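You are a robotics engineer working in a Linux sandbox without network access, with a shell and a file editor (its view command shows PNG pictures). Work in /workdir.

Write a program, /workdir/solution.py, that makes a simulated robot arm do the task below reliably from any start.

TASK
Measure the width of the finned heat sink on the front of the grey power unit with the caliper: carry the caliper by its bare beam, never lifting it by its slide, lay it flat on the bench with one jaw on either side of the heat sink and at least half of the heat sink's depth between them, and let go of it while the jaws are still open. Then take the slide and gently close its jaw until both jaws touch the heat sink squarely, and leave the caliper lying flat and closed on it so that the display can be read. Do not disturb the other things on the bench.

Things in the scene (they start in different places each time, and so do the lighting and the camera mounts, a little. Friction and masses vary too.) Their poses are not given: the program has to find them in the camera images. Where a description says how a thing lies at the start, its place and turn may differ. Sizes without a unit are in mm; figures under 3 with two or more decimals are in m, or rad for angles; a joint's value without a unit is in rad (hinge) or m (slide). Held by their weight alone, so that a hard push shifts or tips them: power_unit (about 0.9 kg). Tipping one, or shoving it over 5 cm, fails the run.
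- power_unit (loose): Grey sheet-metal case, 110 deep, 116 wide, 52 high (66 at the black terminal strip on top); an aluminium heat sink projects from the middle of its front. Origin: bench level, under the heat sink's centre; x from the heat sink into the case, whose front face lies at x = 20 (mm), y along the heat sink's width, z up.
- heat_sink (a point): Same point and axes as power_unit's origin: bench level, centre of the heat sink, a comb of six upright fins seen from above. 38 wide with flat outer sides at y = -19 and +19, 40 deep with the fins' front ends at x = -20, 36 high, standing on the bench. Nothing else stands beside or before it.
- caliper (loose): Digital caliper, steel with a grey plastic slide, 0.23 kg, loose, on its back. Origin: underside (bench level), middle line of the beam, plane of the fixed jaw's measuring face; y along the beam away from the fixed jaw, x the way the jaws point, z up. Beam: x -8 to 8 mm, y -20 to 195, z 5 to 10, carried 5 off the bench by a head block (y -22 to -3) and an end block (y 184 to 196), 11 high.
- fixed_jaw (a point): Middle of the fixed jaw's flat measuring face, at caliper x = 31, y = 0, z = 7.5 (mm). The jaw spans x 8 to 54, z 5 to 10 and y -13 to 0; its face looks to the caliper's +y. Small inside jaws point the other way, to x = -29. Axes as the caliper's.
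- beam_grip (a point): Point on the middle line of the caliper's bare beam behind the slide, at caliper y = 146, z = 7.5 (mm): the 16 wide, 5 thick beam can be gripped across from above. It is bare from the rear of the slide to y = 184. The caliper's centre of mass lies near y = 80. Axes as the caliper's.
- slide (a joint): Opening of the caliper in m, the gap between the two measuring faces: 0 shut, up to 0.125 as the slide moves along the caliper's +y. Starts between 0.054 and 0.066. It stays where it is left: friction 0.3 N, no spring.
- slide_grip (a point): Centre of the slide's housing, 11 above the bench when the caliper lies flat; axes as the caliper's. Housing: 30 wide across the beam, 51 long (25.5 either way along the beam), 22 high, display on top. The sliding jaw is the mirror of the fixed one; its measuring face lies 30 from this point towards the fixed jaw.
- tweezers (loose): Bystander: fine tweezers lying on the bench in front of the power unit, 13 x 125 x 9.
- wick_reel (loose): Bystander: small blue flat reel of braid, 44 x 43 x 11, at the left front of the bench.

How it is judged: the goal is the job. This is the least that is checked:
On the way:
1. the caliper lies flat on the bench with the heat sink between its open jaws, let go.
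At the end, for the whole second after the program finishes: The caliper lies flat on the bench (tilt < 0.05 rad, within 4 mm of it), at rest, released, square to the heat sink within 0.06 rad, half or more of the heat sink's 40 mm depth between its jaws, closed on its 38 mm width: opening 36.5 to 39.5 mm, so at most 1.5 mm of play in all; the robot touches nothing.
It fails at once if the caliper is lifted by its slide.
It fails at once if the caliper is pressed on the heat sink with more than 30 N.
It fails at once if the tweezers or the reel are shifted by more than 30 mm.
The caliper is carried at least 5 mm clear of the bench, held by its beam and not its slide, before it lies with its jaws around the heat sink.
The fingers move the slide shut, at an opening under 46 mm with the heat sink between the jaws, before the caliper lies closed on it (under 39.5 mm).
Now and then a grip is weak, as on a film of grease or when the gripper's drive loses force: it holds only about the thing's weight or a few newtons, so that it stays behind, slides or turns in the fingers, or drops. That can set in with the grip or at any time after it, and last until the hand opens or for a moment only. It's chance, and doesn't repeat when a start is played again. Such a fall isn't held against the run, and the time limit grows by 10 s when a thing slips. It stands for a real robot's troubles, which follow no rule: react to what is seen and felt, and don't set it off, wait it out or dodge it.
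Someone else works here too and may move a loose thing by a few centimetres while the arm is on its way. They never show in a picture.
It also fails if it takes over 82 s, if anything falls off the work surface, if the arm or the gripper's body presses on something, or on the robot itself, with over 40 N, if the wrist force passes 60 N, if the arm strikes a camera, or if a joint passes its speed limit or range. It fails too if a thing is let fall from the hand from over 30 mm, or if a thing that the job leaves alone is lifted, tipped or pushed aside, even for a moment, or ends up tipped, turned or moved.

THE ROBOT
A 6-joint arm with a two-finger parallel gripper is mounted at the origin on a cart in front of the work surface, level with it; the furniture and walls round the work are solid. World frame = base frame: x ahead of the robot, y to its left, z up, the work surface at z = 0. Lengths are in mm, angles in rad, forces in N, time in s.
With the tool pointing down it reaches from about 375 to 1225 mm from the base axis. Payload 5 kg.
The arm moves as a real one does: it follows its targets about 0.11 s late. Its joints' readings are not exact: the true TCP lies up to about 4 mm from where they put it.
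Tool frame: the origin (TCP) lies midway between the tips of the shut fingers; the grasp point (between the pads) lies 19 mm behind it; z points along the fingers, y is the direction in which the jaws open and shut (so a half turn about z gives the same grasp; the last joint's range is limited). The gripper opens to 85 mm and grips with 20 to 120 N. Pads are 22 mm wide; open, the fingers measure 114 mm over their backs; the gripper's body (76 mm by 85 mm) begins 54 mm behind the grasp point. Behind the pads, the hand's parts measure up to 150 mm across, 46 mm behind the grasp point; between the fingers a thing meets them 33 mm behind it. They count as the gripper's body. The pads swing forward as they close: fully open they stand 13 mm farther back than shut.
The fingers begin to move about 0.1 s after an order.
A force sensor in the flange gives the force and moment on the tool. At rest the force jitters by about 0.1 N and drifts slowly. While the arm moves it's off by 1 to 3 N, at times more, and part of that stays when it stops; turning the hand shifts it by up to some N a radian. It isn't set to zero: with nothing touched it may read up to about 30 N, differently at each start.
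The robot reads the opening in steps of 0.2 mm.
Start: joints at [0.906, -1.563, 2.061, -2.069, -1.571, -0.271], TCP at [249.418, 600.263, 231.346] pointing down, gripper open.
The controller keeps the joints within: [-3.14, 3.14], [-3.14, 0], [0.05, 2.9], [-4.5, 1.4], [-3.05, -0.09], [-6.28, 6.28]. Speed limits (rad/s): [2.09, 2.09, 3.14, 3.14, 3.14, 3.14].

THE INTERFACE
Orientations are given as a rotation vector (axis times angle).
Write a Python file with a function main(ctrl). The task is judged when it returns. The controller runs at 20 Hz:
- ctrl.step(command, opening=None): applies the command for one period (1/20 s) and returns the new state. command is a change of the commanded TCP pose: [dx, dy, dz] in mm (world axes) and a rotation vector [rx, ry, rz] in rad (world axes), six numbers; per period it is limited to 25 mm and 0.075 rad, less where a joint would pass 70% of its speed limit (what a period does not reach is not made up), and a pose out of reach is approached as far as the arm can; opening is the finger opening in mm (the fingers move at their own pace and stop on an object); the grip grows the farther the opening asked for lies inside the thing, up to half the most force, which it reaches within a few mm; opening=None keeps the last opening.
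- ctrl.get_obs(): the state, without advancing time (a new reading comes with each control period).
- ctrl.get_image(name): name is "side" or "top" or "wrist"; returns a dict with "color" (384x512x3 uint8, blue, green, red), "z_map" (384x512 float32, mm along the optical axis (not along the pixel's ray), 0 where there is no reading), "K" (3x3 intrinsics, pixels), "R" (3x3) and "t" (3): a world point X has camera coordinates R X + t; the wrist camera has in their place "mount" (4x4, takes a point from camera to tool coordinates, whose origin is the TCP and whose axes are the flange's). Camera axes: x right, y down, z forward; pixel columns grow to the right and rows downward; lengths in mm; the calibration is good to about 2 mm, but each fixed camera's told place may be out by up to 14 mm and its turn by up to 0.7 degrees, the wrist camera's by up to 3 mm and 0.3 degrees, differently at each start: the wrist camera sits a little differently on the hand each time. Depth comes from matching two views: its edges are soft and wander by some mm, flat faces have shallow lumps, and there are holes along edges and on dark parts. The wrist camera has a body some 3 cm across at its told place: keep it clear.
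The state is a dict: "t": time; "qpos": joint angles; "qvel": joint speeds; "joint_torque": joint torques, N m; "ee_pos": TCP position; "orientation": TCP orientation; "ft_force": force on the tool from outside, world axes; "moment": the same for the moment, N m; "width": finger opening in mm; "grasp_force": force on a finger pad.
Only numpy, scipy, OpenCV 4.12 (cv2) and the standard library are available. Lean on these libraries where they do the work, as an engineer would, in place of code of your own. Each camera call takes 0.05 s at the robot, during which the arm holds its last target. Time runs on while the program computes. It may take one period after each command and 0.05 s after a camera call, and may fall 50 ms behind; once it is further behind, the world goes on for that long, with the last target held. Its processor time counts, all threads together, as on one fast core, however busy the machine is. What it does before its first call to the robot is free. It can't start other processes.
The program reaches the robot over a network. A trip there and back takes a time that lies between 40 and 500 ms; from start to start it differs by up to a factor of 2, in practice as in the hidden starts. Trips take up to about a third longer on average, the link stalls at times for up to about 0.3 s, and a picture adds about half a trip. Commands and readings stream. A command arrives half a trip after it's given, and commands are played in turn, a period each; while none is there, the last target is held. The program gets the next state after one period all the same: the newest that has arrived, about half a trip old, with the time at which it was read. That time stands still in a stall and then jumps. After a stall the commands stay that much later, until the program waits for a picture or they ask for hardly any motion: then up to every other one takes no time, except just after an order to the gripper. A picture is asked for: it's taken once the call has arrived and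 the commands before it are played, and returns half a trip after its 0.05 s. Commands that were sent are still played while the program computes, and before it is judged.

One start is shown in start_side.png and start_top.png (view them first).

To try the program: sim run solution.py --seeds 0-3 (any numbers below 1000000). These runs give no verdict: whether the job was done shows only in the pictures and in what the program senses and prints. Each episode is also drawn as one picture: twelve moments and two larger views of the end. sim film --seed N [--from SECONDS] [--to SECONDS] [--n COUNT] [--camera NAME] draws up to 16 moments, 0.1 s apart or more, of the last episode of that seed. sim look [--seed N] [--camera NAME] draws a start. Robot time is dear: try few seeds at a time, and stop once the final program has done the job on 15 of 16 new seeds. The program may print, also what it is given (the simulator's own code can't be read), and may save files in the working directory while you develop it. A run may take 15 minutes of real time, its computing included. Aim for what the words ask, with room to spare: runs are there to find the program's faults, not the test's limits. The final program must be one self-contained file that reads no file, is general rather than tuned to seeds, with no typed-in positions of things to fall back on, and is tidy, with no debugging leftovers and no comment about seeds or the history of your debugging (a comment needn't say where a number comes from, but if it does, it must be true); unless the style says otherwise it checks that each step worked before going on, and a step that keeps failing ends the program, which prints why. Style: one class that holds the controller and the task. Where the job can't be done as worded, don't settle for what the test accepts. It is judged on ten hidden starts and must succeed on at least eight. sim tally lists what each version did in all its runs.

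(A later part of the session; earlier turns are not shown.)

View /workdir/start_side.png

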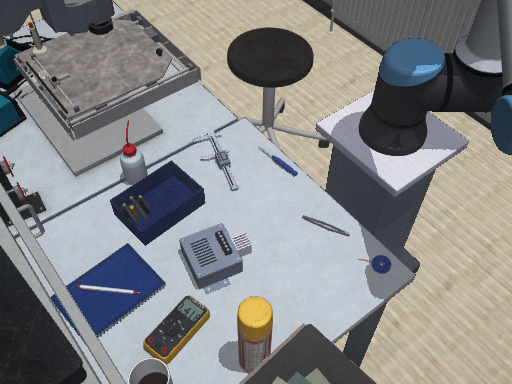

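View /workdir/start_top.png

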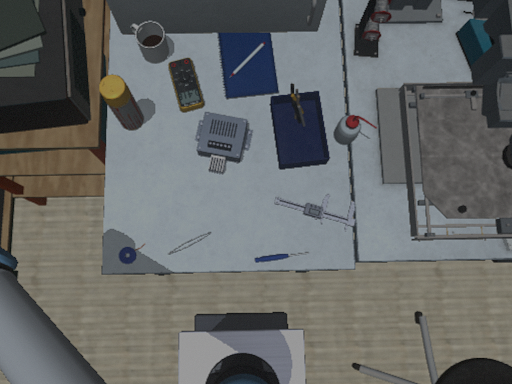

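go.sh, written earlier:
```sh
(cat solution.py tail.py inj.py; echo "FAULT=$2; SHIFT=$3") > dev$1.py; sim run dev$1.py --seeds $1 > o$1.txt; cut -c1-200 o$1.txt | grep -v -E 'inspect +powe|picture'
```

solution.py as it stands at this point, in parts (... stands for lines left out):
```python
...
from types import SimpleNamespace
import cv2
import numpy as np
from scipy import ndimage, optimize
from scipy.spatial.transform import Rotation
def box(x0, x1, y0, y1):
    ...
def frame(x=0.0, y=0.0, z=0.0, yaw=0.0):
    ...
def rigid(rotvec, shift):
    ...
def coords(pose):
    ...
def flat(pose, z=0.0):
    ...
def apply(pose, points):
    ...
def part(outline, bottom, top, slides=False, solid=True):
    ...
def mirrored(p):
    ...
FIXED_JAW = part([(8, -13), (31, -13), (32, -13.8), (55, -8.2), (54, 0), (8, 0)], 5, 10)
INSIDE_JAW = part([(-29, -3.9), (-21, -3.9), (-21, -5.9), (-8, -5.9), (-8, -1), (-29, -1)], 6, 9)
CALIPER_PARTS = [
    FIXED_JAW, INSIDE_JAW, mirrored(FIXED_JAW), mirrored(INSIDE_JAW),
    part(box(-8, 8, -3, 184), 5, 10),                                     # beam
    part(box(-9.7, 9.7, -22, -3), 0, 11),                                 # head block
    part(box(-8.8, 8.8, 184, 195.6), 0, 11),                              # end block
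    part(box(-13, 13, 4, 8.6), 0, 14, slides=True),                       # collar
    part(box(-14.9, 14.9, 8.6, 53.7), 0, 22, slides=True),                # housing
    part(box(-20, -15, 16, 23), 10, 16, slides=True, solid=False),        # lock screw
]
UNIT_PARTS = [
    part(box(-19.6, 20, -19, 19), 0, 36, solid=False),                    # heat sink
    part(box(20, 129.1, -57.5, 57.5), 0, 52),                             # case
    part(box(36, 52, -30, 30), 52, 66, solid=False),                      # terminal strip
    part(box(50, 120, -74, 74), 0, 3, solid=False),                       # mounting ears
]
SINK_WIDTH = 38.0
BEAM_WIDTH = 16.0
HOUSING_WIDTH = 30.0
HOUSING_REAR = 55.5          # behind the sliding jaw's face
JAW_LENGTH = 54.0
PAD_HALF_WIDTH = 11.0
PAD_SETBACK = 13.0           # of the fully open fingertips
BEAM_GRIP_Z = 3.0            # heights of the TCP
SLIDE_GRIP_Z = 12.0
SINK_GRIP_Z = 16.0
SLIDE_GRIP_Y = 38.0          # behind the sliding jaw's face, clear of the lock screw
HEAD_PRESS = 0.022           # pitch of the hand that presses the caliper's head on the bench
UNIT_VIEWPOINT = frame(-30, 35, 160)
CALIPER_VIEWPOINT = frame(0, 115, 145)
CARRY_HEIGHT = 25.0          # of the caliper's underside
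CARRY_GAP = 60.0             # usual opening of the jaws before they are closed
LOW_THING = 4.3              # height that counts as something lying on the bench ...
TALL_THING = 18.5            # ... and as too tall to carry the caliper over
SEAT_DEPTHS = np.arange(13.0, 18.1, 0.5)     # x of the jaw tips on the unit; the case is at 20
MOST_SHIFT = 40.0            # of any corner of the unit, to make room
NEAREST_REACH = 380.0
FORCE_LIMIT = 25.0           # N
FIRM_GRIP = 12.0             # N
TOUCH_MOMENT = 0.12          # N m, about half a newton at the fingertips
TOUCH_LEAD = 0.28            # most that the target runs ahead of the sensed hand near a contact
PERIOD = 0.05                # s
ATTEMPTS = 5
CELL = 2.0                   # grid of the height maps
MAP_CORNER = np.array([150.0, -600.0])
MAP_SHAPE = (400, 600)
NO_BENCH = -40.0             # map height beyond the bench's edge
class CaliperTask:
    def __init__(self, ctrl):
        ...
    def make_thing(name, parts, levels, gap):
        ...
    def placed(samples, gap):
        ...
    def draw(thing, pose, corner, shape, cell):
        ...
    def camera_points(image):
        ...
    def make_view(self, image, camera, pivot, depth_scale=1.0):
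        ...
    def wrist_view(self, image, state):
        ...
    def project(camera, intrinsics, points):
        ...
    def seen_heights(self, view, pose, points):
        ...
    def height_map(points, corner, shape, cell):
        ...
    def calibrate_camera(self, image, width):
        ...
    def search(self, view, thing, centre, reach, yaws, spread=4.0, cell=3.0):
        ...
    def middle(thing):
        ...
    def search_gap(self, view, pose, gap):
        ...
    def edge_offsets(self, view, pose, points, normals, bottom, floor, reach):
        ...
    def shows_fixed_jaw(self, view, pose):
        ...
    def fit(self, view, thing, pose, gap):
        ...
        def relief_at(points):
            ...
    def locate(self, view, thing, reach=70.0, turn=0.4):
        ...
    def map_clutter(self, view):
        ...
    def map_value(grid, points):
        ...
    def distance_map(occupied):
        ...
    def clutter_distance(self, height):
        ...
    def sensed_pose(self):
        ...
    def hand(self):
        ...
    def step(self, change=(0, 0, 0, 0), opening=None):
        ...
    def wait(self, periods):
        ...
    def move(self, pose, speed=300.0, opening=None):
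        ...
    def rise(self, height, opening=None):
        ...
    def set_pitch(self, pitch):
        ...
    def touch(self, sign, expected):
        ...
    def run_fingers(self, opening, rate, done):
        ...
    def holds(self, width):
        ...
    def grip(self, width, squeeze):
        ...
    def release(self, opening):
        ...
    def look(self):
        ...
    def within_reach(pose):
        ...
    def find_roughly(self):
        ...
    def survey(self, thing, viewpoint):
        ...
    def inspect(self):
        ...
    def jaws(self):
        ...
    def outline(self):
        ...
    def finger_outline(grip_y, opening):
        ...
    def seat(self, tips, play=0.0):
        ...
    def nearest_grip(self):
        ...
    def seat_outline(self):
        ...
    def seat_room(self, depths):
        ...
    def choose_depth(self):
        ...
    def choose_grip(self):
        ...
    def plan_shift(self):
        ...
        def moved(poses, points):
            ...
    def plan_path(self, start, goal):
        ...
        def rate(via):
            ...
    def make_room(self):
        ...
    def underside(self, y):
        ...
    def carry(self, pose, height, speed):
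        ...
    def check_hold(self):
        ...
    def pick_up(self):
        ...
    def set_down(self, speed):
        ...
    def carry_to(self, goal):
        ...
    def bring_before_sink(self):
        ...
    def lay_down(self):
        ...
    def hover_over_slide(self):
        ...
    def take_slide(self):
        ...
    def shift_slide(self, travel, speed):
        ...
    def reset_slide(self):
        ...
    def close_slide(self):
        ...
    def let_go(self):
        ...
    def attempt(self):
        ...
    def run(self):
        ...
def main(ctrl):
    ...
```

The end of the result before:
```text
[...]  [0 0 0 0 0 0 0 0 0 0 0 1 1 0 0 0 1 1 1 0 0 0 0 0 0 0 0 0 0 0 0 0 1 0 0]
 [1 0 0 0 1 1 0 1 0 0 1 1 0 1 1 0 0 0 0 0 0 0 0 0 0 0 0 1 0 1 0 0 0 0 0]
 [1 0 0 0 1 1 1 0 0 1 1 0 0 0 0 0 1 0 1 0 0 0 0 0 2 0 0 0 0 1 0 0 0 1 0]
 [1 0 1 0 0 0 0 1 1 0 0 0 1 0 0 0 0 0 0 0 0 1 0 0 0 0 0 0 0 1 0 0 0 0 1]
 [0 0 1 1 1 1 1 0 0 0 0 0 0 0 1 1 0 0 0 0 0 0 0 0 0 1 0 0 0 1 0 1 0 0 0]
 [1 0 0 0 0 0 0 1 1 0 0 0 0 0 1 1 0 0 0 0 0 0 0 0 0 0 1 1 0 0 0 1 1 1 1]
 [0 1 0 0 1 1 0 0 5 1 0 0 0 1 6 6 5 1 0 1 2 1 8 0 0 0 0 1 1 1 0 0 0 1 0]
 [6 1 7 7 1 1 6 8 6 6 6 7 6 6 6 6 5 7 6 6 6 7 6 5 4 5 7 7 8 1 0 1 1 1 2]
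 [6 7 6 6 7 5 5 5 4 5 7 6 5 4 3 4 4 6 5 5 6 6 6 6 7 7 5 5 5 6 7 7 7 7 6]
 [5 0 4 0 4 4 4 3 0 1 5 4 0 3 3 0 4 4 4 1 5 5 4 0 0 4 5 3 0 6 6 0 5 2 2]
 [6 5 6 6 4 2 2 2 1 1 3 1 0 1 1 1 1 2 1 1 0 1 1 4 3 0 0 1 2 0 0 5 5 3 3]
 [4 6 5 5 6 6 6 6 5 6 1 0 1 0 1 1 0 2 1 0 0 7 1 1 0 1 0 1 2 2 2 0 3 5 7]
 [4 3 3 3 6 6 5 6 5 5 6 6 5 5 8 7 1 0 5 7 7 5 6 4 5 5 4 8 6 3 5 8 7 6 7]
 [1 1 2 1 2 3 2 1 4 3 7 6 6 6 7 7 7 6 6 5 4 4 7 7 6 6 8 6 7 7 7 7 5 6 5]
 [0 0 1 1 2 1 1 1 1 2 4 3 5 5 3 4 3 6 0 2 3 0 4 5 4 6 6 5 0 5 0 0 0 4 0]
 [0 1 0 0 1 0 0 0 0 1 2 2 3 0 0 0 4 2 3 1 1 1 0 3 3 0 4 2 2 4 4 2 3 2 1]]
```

```bash
cd /workdir; sed -i 's/^LOW_THING = 4.3 /LOW_THING = 3.8 /' solution.py; sed -i 's/open_slide/reset_slide/' inj.py; awk 'length>100{print FILENAME": "FNR}' solution.py; python3 -m pyflakes solution.py 2>&1 | head; bash go.sh 111 "('reopen',1,1,1)" None; sed -n 300,560p solution.py
```

```text
seed 111: ran (41.14 s, 1.34 s of it while the program computed)
  peaks (forces smoothed over 0.04 s; joint_speed as a share of its limit): {'wrist_N': 9.58, 'joint_speed': 0.3}
  printed:
    t5.9 im1 survey      powe [594.75   -7.91   -0.      0.073] bz1.45
    t7.6 im2 survey      cali [ 426.517 -190.26     0.032   -0.126] s57.31 tilt[-0.001  0.   ] w85.5 g0
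      grip 129.8 room [57.726 56.119]
    t9.1 im3 pick_up     cali [ 426.526 -189.702    0.227   -0.128] s57.31 tilt[-0.007 -0.001] w26.0 g0
    t12.1 im4 pick_up     cali [ 426.528 -189.398   22.751   -0.125] s57.31 tilt[-0.004  0.014] w13.5 g59
      path [([510.9, -68.0, 0.0, 0.1], False)]
    t14.2 im5 bring_befor cali [510.945 -67.974  23.216   0.073] s57.31 tilt[-0.008  0.012] w13.5 g59
    t14.2 im5 bring_befor powe [594.916  -6.774  -0.      0.077] bz0.91 fix35.82 sl-16.52 tips-34.4 turn-0.0040
    t16.9 im6 lay_down    cali [555.705 -32.211   1.564   0.076] s57.31 tilt[-0.006  0.014] w13.5 g59
    t16.9 im6 attempt     powe [595.022  -6.829  -0.      0.078] bz0.93 fix3.41 sl15.90 tips12.9 turn-0.0023
      touch 1 expected 3.42 got 3.55 in 2.2s
    t22.0 im7 inspect     cali [555.206 -29.167   0.12    0.075] s57.11 tilt[-0.002  0.   ] w42.0 g0
    t25.9 im8 inspect     cali [555.35  -28.975   0.058   0.076] s40.84 tilt[-0.007  0.001] w28.9 g40
      touch -1 expected 2.98 got 2.91 in 2.0s
    t30.1 im9 inspect     cali [555.252 -29.377   0.074   0.078] s38.24 tilt[-0.005  0.   ] w40.0 g0
    the caliper is closed on the heat sink; opening 38.2 mm
    t33.6 im10 reset_slide cali [555.58  -29.236   0.128   0.079] s38.11 tilt[-0.002 -0.   ] w42.0 g0
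    t39.7 im11 survey      cali [555.863 -29.784   0.099   0.081] s59.76 tilt[-0.004 -0.001] w40.0 g0
    reopened 59.75743589644172 namespace(fixed=np.float64(0.5333748876324762), sliding=np.float64(21.224061008809244), tips=np.float64(13.5333084794025), turn=np.float64(0.005939465553219246), astride
    mount [ 1.429 -0.983  0.9  ] tag 18431
1 run
        found = gaps[np.argmax(matches)]
        return pose @ frame(y=gap - found), found

    def edge_offsets(self, view, pose, points, normals, bottom, floor, reach):
        """How far outwards the depth steps lie from the model's edges (NaN where none is found)."""
        top = points[:, 2]
        rays = points - apply(np.linalg.inv(pose), view.camera[:3, 3])
        facing = (rays * normals).sum(1) < 0
        level = (top + floor) / 2
        points = np.c_[points[:, :2], np.where(facing, np.clip(level, bottom, top), top)]
        steps = np.linspace(-reach, reach, 25)
        heights = self.seen_heights(view, pose, points[:, None] + steps[:, None] * normals[:, None])
        above = heights - level[:, None]
        crossing = (above[:, :-1] > 0) & (above[:, 1:] <= 0)
        index = np.argmin(np.where(crossing, abs(steps[:-1] + steps[1:]), np.inf), axis=1)
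        rows = np.arange(len(points))
        inner, outer = above[rows, index], above[rows, index + 1]
        visible = np.isfinite(heights[:, 8:17]).all(1) & ~(heights > top[:, None] + 3).any(1)
        found = visible & crossing[rows, index]
        offsets = np.full(len(points), np.nan)
        offsets[found] = steps[index[found]] + inner[found] / (inner - outer)[found] * reach / 12
        # An outline also seems to shift when the thing rises; a side face does not.
        lean = np.where(facing & (level > bottom), 0, (rays * normals).sum(1) / rays[:, 2])
        return points, normals - np.outer(lean, (0, 0, 1)), offsets, visible

    def shows_fixed_jaw(self, view, pose):
        points = np.array([[(x, y, FIXED_JAW.top) for x in range(10, 50, 5) for y in (-4, 2)]])
        return np.isfinite(self.seen_heights(view, pose, points)).mean() > 0.6

    def fit(self, view, thing, pose, gap):
        """Refine a pose and opening on the depth image; None if the model does not fit it."""
        # The unit stays on the bench; the opening changes only if both jaws are in view.
        if thing is self.caliper:
            leeway = [5, 5, 5, 0.1, 0.1, 0.1, 3 if self.shows_fixed_jaw(view, pose) else 1e-3]
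        else:
            leeway = [5, 5, 1e-3, 1e-5, 1e-5, 0.05, 1e-3]
        corner, cell = np.array([-60.0, -80.0]), 0.5
        relief = self.draw(SimpleNamespace(parts=thing.parts, gap=gap), frame(), corner,
                           (420, 600), cell)

        def relief_at(points):
            return relief[tuple(np.rint((points[:, :2] - corner) / cell).astype(int).T)]

        normals = np.c_[thing.edges[:, 4:6], np.zeros(len(thing.edges))]
        beside = relief_at(self.placed(thing.edges, gap) + 1.8 * normals)
        bare = ((beside < thing.edges[:, 2] - 6) & (thing.edges[:, 6] < 10)
                & (relief_at(self.placed(thing.edges, gap) - normals) <= thing.edges[:, 2]))
        edges, normals, beside = thing.edges[bare], normals[bare], beside[bare]
        tops = thing.tops[relief_at(self.placed(thing.tops, gap)) == thing.tops[:, 2]]

        for reach in (7.0, 4.0, 2.5, 2.0):
            points = self.placed(edges, gap)
            floor = np.where(beside > 0, beside, -apply(pose, points * (1, 1, 0))[:, 2])
            points, directions, offsets, visible = self.edge_offsets(
                view, pose, points, normals, edges[:, 6], floor, reach)
            top_points = self.placed(tops, gap)
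            rises = self.seen_heights(view, pose, top_points[None])[0] - tops[:, 2]
            points = np.vstack([points, top_points])
            directions = np.vstack([directions, np.tile((0, 0, 1.0), (len(tops), 1))])
            slides = np.r_[edges[:, 3], tops[:, 3]]
            errors = np.r_[offsets, rises]
            used = abs(errors) <= reach
            design = np.c_[directions, np.cross(points, directions), slides * directions[:, 1]]
            design = np.vstack([design[used] * leeway, 0.5 * np.eye(7)])
            errors = np.r_[errors[used], np.zeros(7)]
            step = leeway * optimize.least_squares(
                lambda p: design @ p - errors, np.zeros(7), lambda p: design,
                loss="soft_l1", f_scale=reach / 4, xtol=1e-4, ftol=1e-4).x
            pose, gap = pose @ rigid(step[3:6], step[:3]), gap + step[6]

        good = abs(offsets) < 1.6
        for axis in (0, 1):
            group = visible & (abs(normals[:, axis]) > 0.7)
            if good[group].sum() < max(15, 0.6 * group.sum()):
                return None
        for index in np.unique(tops[:, 4]):
            rise = rises[(tops[:, 4] == index) & (rises < 3)]
            if len(rise) > 8 and (rise < -3).mean() > 0.3:
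                return None
        return pose, gap

    def locate(self, view, thing, reach=70.0, turn=0.4):
        """Update a thing's pose from a view: where it was last, or else near there."""
        found = self.fit(view, thing, thing.pose, thing.gap) if thing.located else None
        if found is None:
            centre = apply(thing.pose, np.r_[self.middle(thing), 0])[:2]
            yaws = coords(thing.pose)[3] + np.arange(-turn, turn, 0.05)
            pose, gap = self.search(view, thing, centre, reach, yaws), thing.gap
            if thing is self.caliper:
                pose, gap = self.search_gap(view, pose, gap)
            found = self.fit(view, thing, pose, gap)
        if found is not None:
            (thing.pose, thing.gap), thing.located = found, True
        return found is not None

    def map_clutter(self, view):
        """Enter in the map what a view shows on the bench apart from the unit and the caliper."""
        cloud, hidden = view.cloud.copy(), view.hidden.copy()
        # A ray that ends far below the bench shows that there is no bench where it crosses z = 0.
        eye, deep = view.camera[:3, 3], cloud[..., 2] < 2 * NO_BENCH
        cloud[deep] = eye + (cloud[deep] - eye) * eye[2] / (eye[2] - cloud[deep, 2:])
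        cloud[deep, 2] = NO_BENCH
        covered = np.zeros(MAP_SHAPE, bool)
        for thing in (self.unit, self.caliper):
            model = self.draw(thing, thing.pose, MAP_CORNER, MAP_SHAPE, CELL)
            footprint = self.distance_map(model > 0) < (2 if thing.located else 24)
            own = (self.map_value(footprint, np.nan_to_num(view.cloud))
                   & (view.cloud[..., 2] > thing.pose[2, 3] + 3))
            own = cv2.dilate(own.astype(np.uint8), np.ones((7, 7), np.uint8)) > 0
            if self.carrying:
                hidden |= own
            else:
                cloud[own, 2] = 0
                covered |= footprint
        heights = self.height_map(cloud[~hidden], MAP_CORNER, MAP_SHAPE, CELL)
        heights -= 0.5      # the greatest of several noisy readings runs high
        self.clutter = np.where(np.isfinite(heights), heights, self.clutter) * ~covered

    @staticmethod
    def map_value(grid, points):
        cells = np.rint((points[..., :2] - MAP_CORNER) / CELL).astype(int)
        cells = np.clip(cells, 0, np.array(MAP_SHAPE) - 1)
        return grid[cells[..., 0], cells[..., 1]]

    @staticmethod
    def distance_map(occupied):
        return CELL * (cv2.distanceTransform((~occupied).astype(np.uint8), cv2.DIST_L2, 5) - 0.5)

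    def clutter_distance(self, height):
        """Distance to the nearest thing of that height; specks of depth noise are left out."""
        _, labels, stats, _ = cv2.connectedComponentsWithStats(
            (self.clutter > height).astype(np.uint8))
        return self.distance_map((labels > 0) & (stats[labels, cv2.CC_STAT_AREA] > 5))

    # ------------------------------------------------------------------ arm and gripper

    def sensed_pose(self):
        """x, y, z and yaw of the hand in the robot's own coordinates."""
        tool_x = Rotation.from_rotvec(self.state["orientation"]).apply((1, 0, 0))
        return np.r_[self.state["ee_pos"], np.arctan2(tool_x[0], -tool_x[1])]

    def hand(self):
        return frame(*self.target - (0, 0, self.bench_z, 0))

    def step(self, change=(0, 0, 0, 0), opening=None):
        self.state = self.ctrl.step([*change[:3], 0, 0, change[3]], opening)
        self.target = self.target + change

    def wait(self, periods):
        for _ in range(periods):
            self.step()

    def move(self, pose, speed=300.0, opening=None):
        """Move the hand straight and smoothly to a frame; go back if it presses on something."""
        change = coords(pose) + (0, 0, self.bench_z, 0) - self.target
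        distance, turn = np.linalg.norm(change[:3]), abs(change[3])
        duration = max(np.pi / 2 * distance / speed, np.sqrt(distance / speed), 1.3 * turn, 0.15)
        shares = np.diff(1 - np.cos(np.linspace(0, np.pi, int(duration / PERIOD) + 2))) / 2
        force = self.state["ft_force"]
        for done, share in enumerate(shares):
            self.step(share * change, opening)
            if np.linalg.norm(self.state["ft_force"] - force) > FORCE_LIMIT:
                for undo in shares[done::-1]:
                    self.step(-undo * change)
                raise RuntimeError("the hand ran into something")
            if self.carrying and not self.holds(BEAM_WIDTH):
                raise RuntimeError("the grip on the beam gave way")

    def rise(self, height, opening=None):
        if self.hand()[2, 3] < height:
            self.move(flat(self.hand(), height), 200, opening)

    def set_pitch(self, pitch):
        """Tilt the hand about its x axis; a positive pitch lowers the camera's side."""
        if pitch != self.pitch:
            turn = (pitch - self.pitch) / 5 * self.hand()[:3, 0]
            for _ in range(5):
                self.state = self.ctrl.step([0, 0, 0, *turn])
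            self.pitch = pitch

    def touch(self, sign, expected):
        """Edge along the hand's y until a jaw is felt to meet the heat sink; return the travel."""
        across, along = self.hand()[:3, 0], sign * self.hand()[:3, 1]
        start, travel, hits = self.state["ee_pos"], 0.0, 0
        unloaded = -sign * self.state["moment"] @ across
        for _ in range(200):
            sensed = (self.state["ee_pos"] - start) @ along
            load = -sign * self.state["moment"] @ across - unloaded
            if sensed < expected - 1.4:
                unloaded += 0.3 * load
                load = 0.0
            hits = hits + 1 if load > TOUCH_MOMENT else 0
            if hits == 3:
                return travel
            if sensed > expected + 1.5:
                break
            allowed = travel if hits else max(expected - 0.9, sensed + TOUCH_LEAD)
            stride = np.clip(allowed - travel, 0, 0.25)
            self.step(np.r_[stride * along, 0])
            travel += stride
        raise RuntimeError("the jaw did not meet the heat sink where it should")

    def run_fingers(self, opening, rate, done):
        """Run the fingers gently to an opening; tell whether the state came to satisfy done."""
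        start = self.state["width"]
        for value in np.linspace(start, opening, int(abs(opening - start) / rate) + 2)[1:]:
            self.step(opening=value)
        for _ in range(30):
            self.step()
            if done(self.state):
                return True
        return False

    def holds(self, width):
        return self.state["grasp_force"] > FIRM_GRIP and -5 < self.state["width"] - width < 2

    def grip(self, width, squeeze):
        self.run_fingers(width - squeeze, 1.5, lambda state: state["grasp_force"] > FIRM_GRIP)
        self.wait(2)
        if not self.holds(width):
            raise RuntimeError("the fingers did not get a firm grip")

    def release(self, opening):
        self.carrying = False
        if not self.run_fingers(opening, 1.0, lambda state: state["width"] > opening - 3):
            raise RuntimeError("the fingers do not open")
        self.set_pitch(0.0)

    def look(self):
        """A wrist view taken with the arm at rest."""
        for _ in range(4):
            self.wait(6)
            image = self.ctrl.get_image("wrist")
            self.state = self.ctrl.get_obs()
            if abs(self.state["qvel"]).max() < 0.02:
                break
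        else:
            raise RuntimeError("the arm does not come to rest")
        if np.linalg.norm(self.state["ee_pos"] - self.target[:3]) > 3:
            self.target = self.sensed_pose()
        if self.state["width"] > 84:
            self.calibrate_camera(image, self.state["width"])
        view = self.wrist_view(image, self.state)
        self.bench_z = view.bench_z
        return view

    @staticmethod
    def within_reach(pose):
        pose = pose.copy()
        pose[:2, 3] *= max(1.0, NEAREST_REACH / np.hypot(*pose[:2, 3]))
        return pose

    # ------------------------------------------------------------------ survey

    def find_roughly(self):
        """Find both things with the top camera and bring the hand round to the unit's front."""
        image = self.ctrl.get_image("top")
        camera = np.linalg.inv(np.vstack([np.c_[image["R"], image["t"]], (0, 0, 0, 1)]))
        centre = MAP_CORNER + CELL * np.array(MAP_SHAPE) / 2
        view = self.make_view(image, camera, centre)
        yaws = np.arange(-np.pi, np.pi, 0.1)
```

```bash
cd /workdir; python3 - <<'E'
s=open('solution.py').read()
s=s.replace("def rise(self, height, opening=None):","def rise(self, height):").replace("self.move(flat(self.hand(), height), 200, opening)","self.move(flat(self.hand(), height), 200)")
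open('solution.py','w').write(s)
E
sim run solution.py --seeds 2000-2015 | tee final.txt | grep -v picture | sed 's/(forces smoothed.*limit)//'
```

```text
seed 2000: ran (37.97 s, 1.27 s of it while the program computed)
  peaks : {'wrist_N': 8.27, 'joint_speed': 0.31}; upsets: ['caliper was moved 18 mm at 7.3 s']
  printed:
    the caliper is closed on the heat sink; opening 38.0 mm
seed 2001: ran (36.41 s, 1.26 s of it while the program computed)
  peaks : {'wrist_N': 9.28, 'joint_speed': 0.31}
  printed:
    the caliper is closed on the heat sink; opening 38.2 mm
seed 2002: ran (37.72 s, 1.27 s of it while the program computed)
  peaks : {'wrist_N': 8.11, 'joint_speed': 0.3}
  printed:
    the caliper is closed on the heat sink; opening 38.1 mm
seed 2003: ran (37.25 s, 1.22 s of it while the program computed)
  peaks : {'wrist_N': 7.83, 'joint_speed': 0.33}
  printed:
    the caliper is closed on the heat sink; opening 38.4 mm
seed 2004: ran (51.65 s, 1.23 s of it while the program computed)
  peaks : {'wrist_N': 7.04, 'joint_speed': 0.3}; upsets: ['caliper was moved 35 mm at 8.1 s']
  printed:
    attempt 1 failed: the caliper slipped in the fingers
    the caliper is closed on the heat sink; opening 37.9 mm
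seed 2005: ran (35.64 s, 1.18 s of it while the program computed)
  peaks : {'wrist_N': 7.79, 'joint_speed': 0.3}; upsets: ['caliper was moved 27 mm at 7.4 s']
  printed:
    the caliper is closed on the heat sink; opening 38.1 mm
seed 2006: ran (33.74 s, 1.18 s of it while the program computed)
  peaks : {'wrist_N': 9.09, 'joint_speed': 0.33}; upsets: ['caliper was moved 24 mm at 6.7 s']
  printed:
    the caliper is closed on the heat sink; opening 38.0 mm
seed 2007: ran (36.65 s, 1.27 s of it while the program computed)
  peaks : {'wrist_N': 8.68, 'joint_speed': 0.38}; upsets: ['caliper was moved 34 mm at 7.1 s']
  printed:
    the caliper is closed on the heat sink; opening 37.7 mm
seed 2008: ran (38.34 s, 1.2 s of it while the program computed)
  peaks : {'wrist_N': 7.24, 'joint_speed': 0.32}
  printed:
    the caliper is closed on the heat sink; opening 38.2 mm
seed 2009: ran (36.43 s, 1.26 s of it while the program computed)
  peaks : {'wrist_N': 8.56, 'joint_speed': 0.31}; upsets: ['caliper was moved 31 mm at 7.3 s']
  printed:
    the caliper is closed on the heat sink; opening 38.2 mm
seed 2010: ran (38.85 s, 1.22 s of it while the program computed)
  peaks : {'wrist_N': 9.01, 'joint_speed': 0.3}
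  printed:
    the caliper is closed on the heat sink; opening 38.0 mm
seed 2011: ran (51.62 s, 1.48 s of it while the program computed)
  peaks : {'wrist_N': 7.51, 'joint_speed': 0.29}; upsets: ['caliper was moved 30 mm at 8.3 s']
  printed:
    attempt 1 failed: the caliper slipped in the fingers
    the caliper is closed on the heat sink; opening 37.9 mm
seed 2012: ran (34.34 s, 1.24 s of it while the program computed)
  peaks : {'wrist_N': 8.43, 'joint_speed': 0.29}
  printed:
    the caliper is closed on the heat sink; opening 38.1 mm
seed 2013: ran (34.67 s, 1.24 s of it while the program computed)
  peaks : {'wrist_N': 8.03, 'joint_speed': 0.31}; upsets: ['caliper was moved 24 mm at 6.6 s']
  printed:
    the caliper is closed on the heat sink; opening 38.2 mm
seed 2014: ran (34.38 s, 1.18 s of it while the program computed)
  peaks : {'wrist_N': 7.07, 'joint_speed': 0.29}; upsets: ['caliper was moved 28 mm at 6.8 s']
  printed:
    the caliper is closed on the heat sink; opening 38.1 mm
seed 2015: ran (34.6 s, 1.21 s of it while the program computed)
  peaks : {'wrist_N': 7.34, 'joint_speed': 0.29}; upsets: ['caliper was moved 31 mm at 7.2 s']
  printed:
    the caliper is closed on the heat sink; opening 38.0 mm
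16 run
```

```bash
cd /workdir; sim run solution.py --seeds 25,28,41 | tee crowded.txt | sed 's/(forces smoothed.*limit)//'
for s in $(seq 2000 2015) 25 28 41; do sim look --seed $s --camera top | awk '{print $2}'; done > starts.txt
python3 - <<'E'
import cv2,numpy as np,re
f=re.findall(r'picture: (\S+)',open('final.txt').read()+open('crowded.txt').read());st=open('starts.txt').read().split()
W=[];T=[]
for a,b in zip(f,st):
    im=cv2.imread(a);n=a.split('_')[-1][:-4]
    w=cv2.resize(im[700:960,90:350],(390,390),interpolation=cv2.INTER_CUBIC);cv2.putText(w,n,(4,20),0,.7,(0,0,255),2);W.append(w)
    e=cv2.resize(im[675:,600:],(512,384),interpolation=cv2.INTER_AREA);s=cv2.imread(b)
    g=[cv2.cvtColor(x,cv2.COLOR_BGR2GRAY)[10:290,90:380] for x in(s,e)]
    t=cv2.resize(np.dstack([g[1],g[1],g[0]]),(390,377));cv2.putText(t,n,(4,20),0,.7,(0,255,255),2);T.append(t)
for L,o in((W,'m.png'),(T,'m2.png')):
    L+=[L[0]*0]*(-len(L)%5);cv2.imwrite(o,np.vstack([np.hstack(L[i:i+5]) for i in range(0,len(L),5)]))
E
```

View /workdir/m.png

View /workdir/m2.png

```text
seed 25: ran (49.46 s, 1.43 s of it while the program computed)
  peaks : {'wrist_N': 16.46, 'joint_speed': 0.4}
  printed:
    something lies where the caliper must go: sliding the unit 16 mm
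    the caliper is closed on the heat sink; opening 38.0 mm
seed 28: ran (53.56 s, 1.36 s of it while the program computed)
  peaks : {'wrist_N': 12.89, 'joint_speed': 0.4}
  printed:
    something lies where the caliper must go: sliding the unit 19 mm
    the caliper is closed on the heat sink; opening 38.2 mm
seed 41: ran (78.87 s, 2.21 s of it while the program computed)
  peaks : {'wrist_N': 32.53, 'joint_speed': 0.4}; upsets: ['caliper was moved 15 mm at 7.1 s']
  printed:
    something lies where the caliper must go: sliding the unit 26 mm
    attempt 1 failed: there is no room for the caliper in front of the heat sink
    something lies where the caliper must go: sliding the unit 6 mm
    attempt 2 failed: there is no room for the caliper in front of the heat sink
    something lies where the caliper must go: sliding the unit 18 mm
    attempt 3 failed: there is no room for the caliper in front of the heat sink
    attempt 4 failed: there is no room for the caliper, and none to shift the unit to
    something lies where the caliper must go: sliding the unit 6 mm
    attempt 5 failed: there is no room for the caliper in front of the heat sink
    giving up after 5 attempts
seed 25 drawn, picture: /workdir/pics/film_56_25.png
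seed 28 drawn, picture: /workdir/pics/film_56_28.png
seed 41 drawn, picture: /workdir/pics/film_56_41.png
3 run
```

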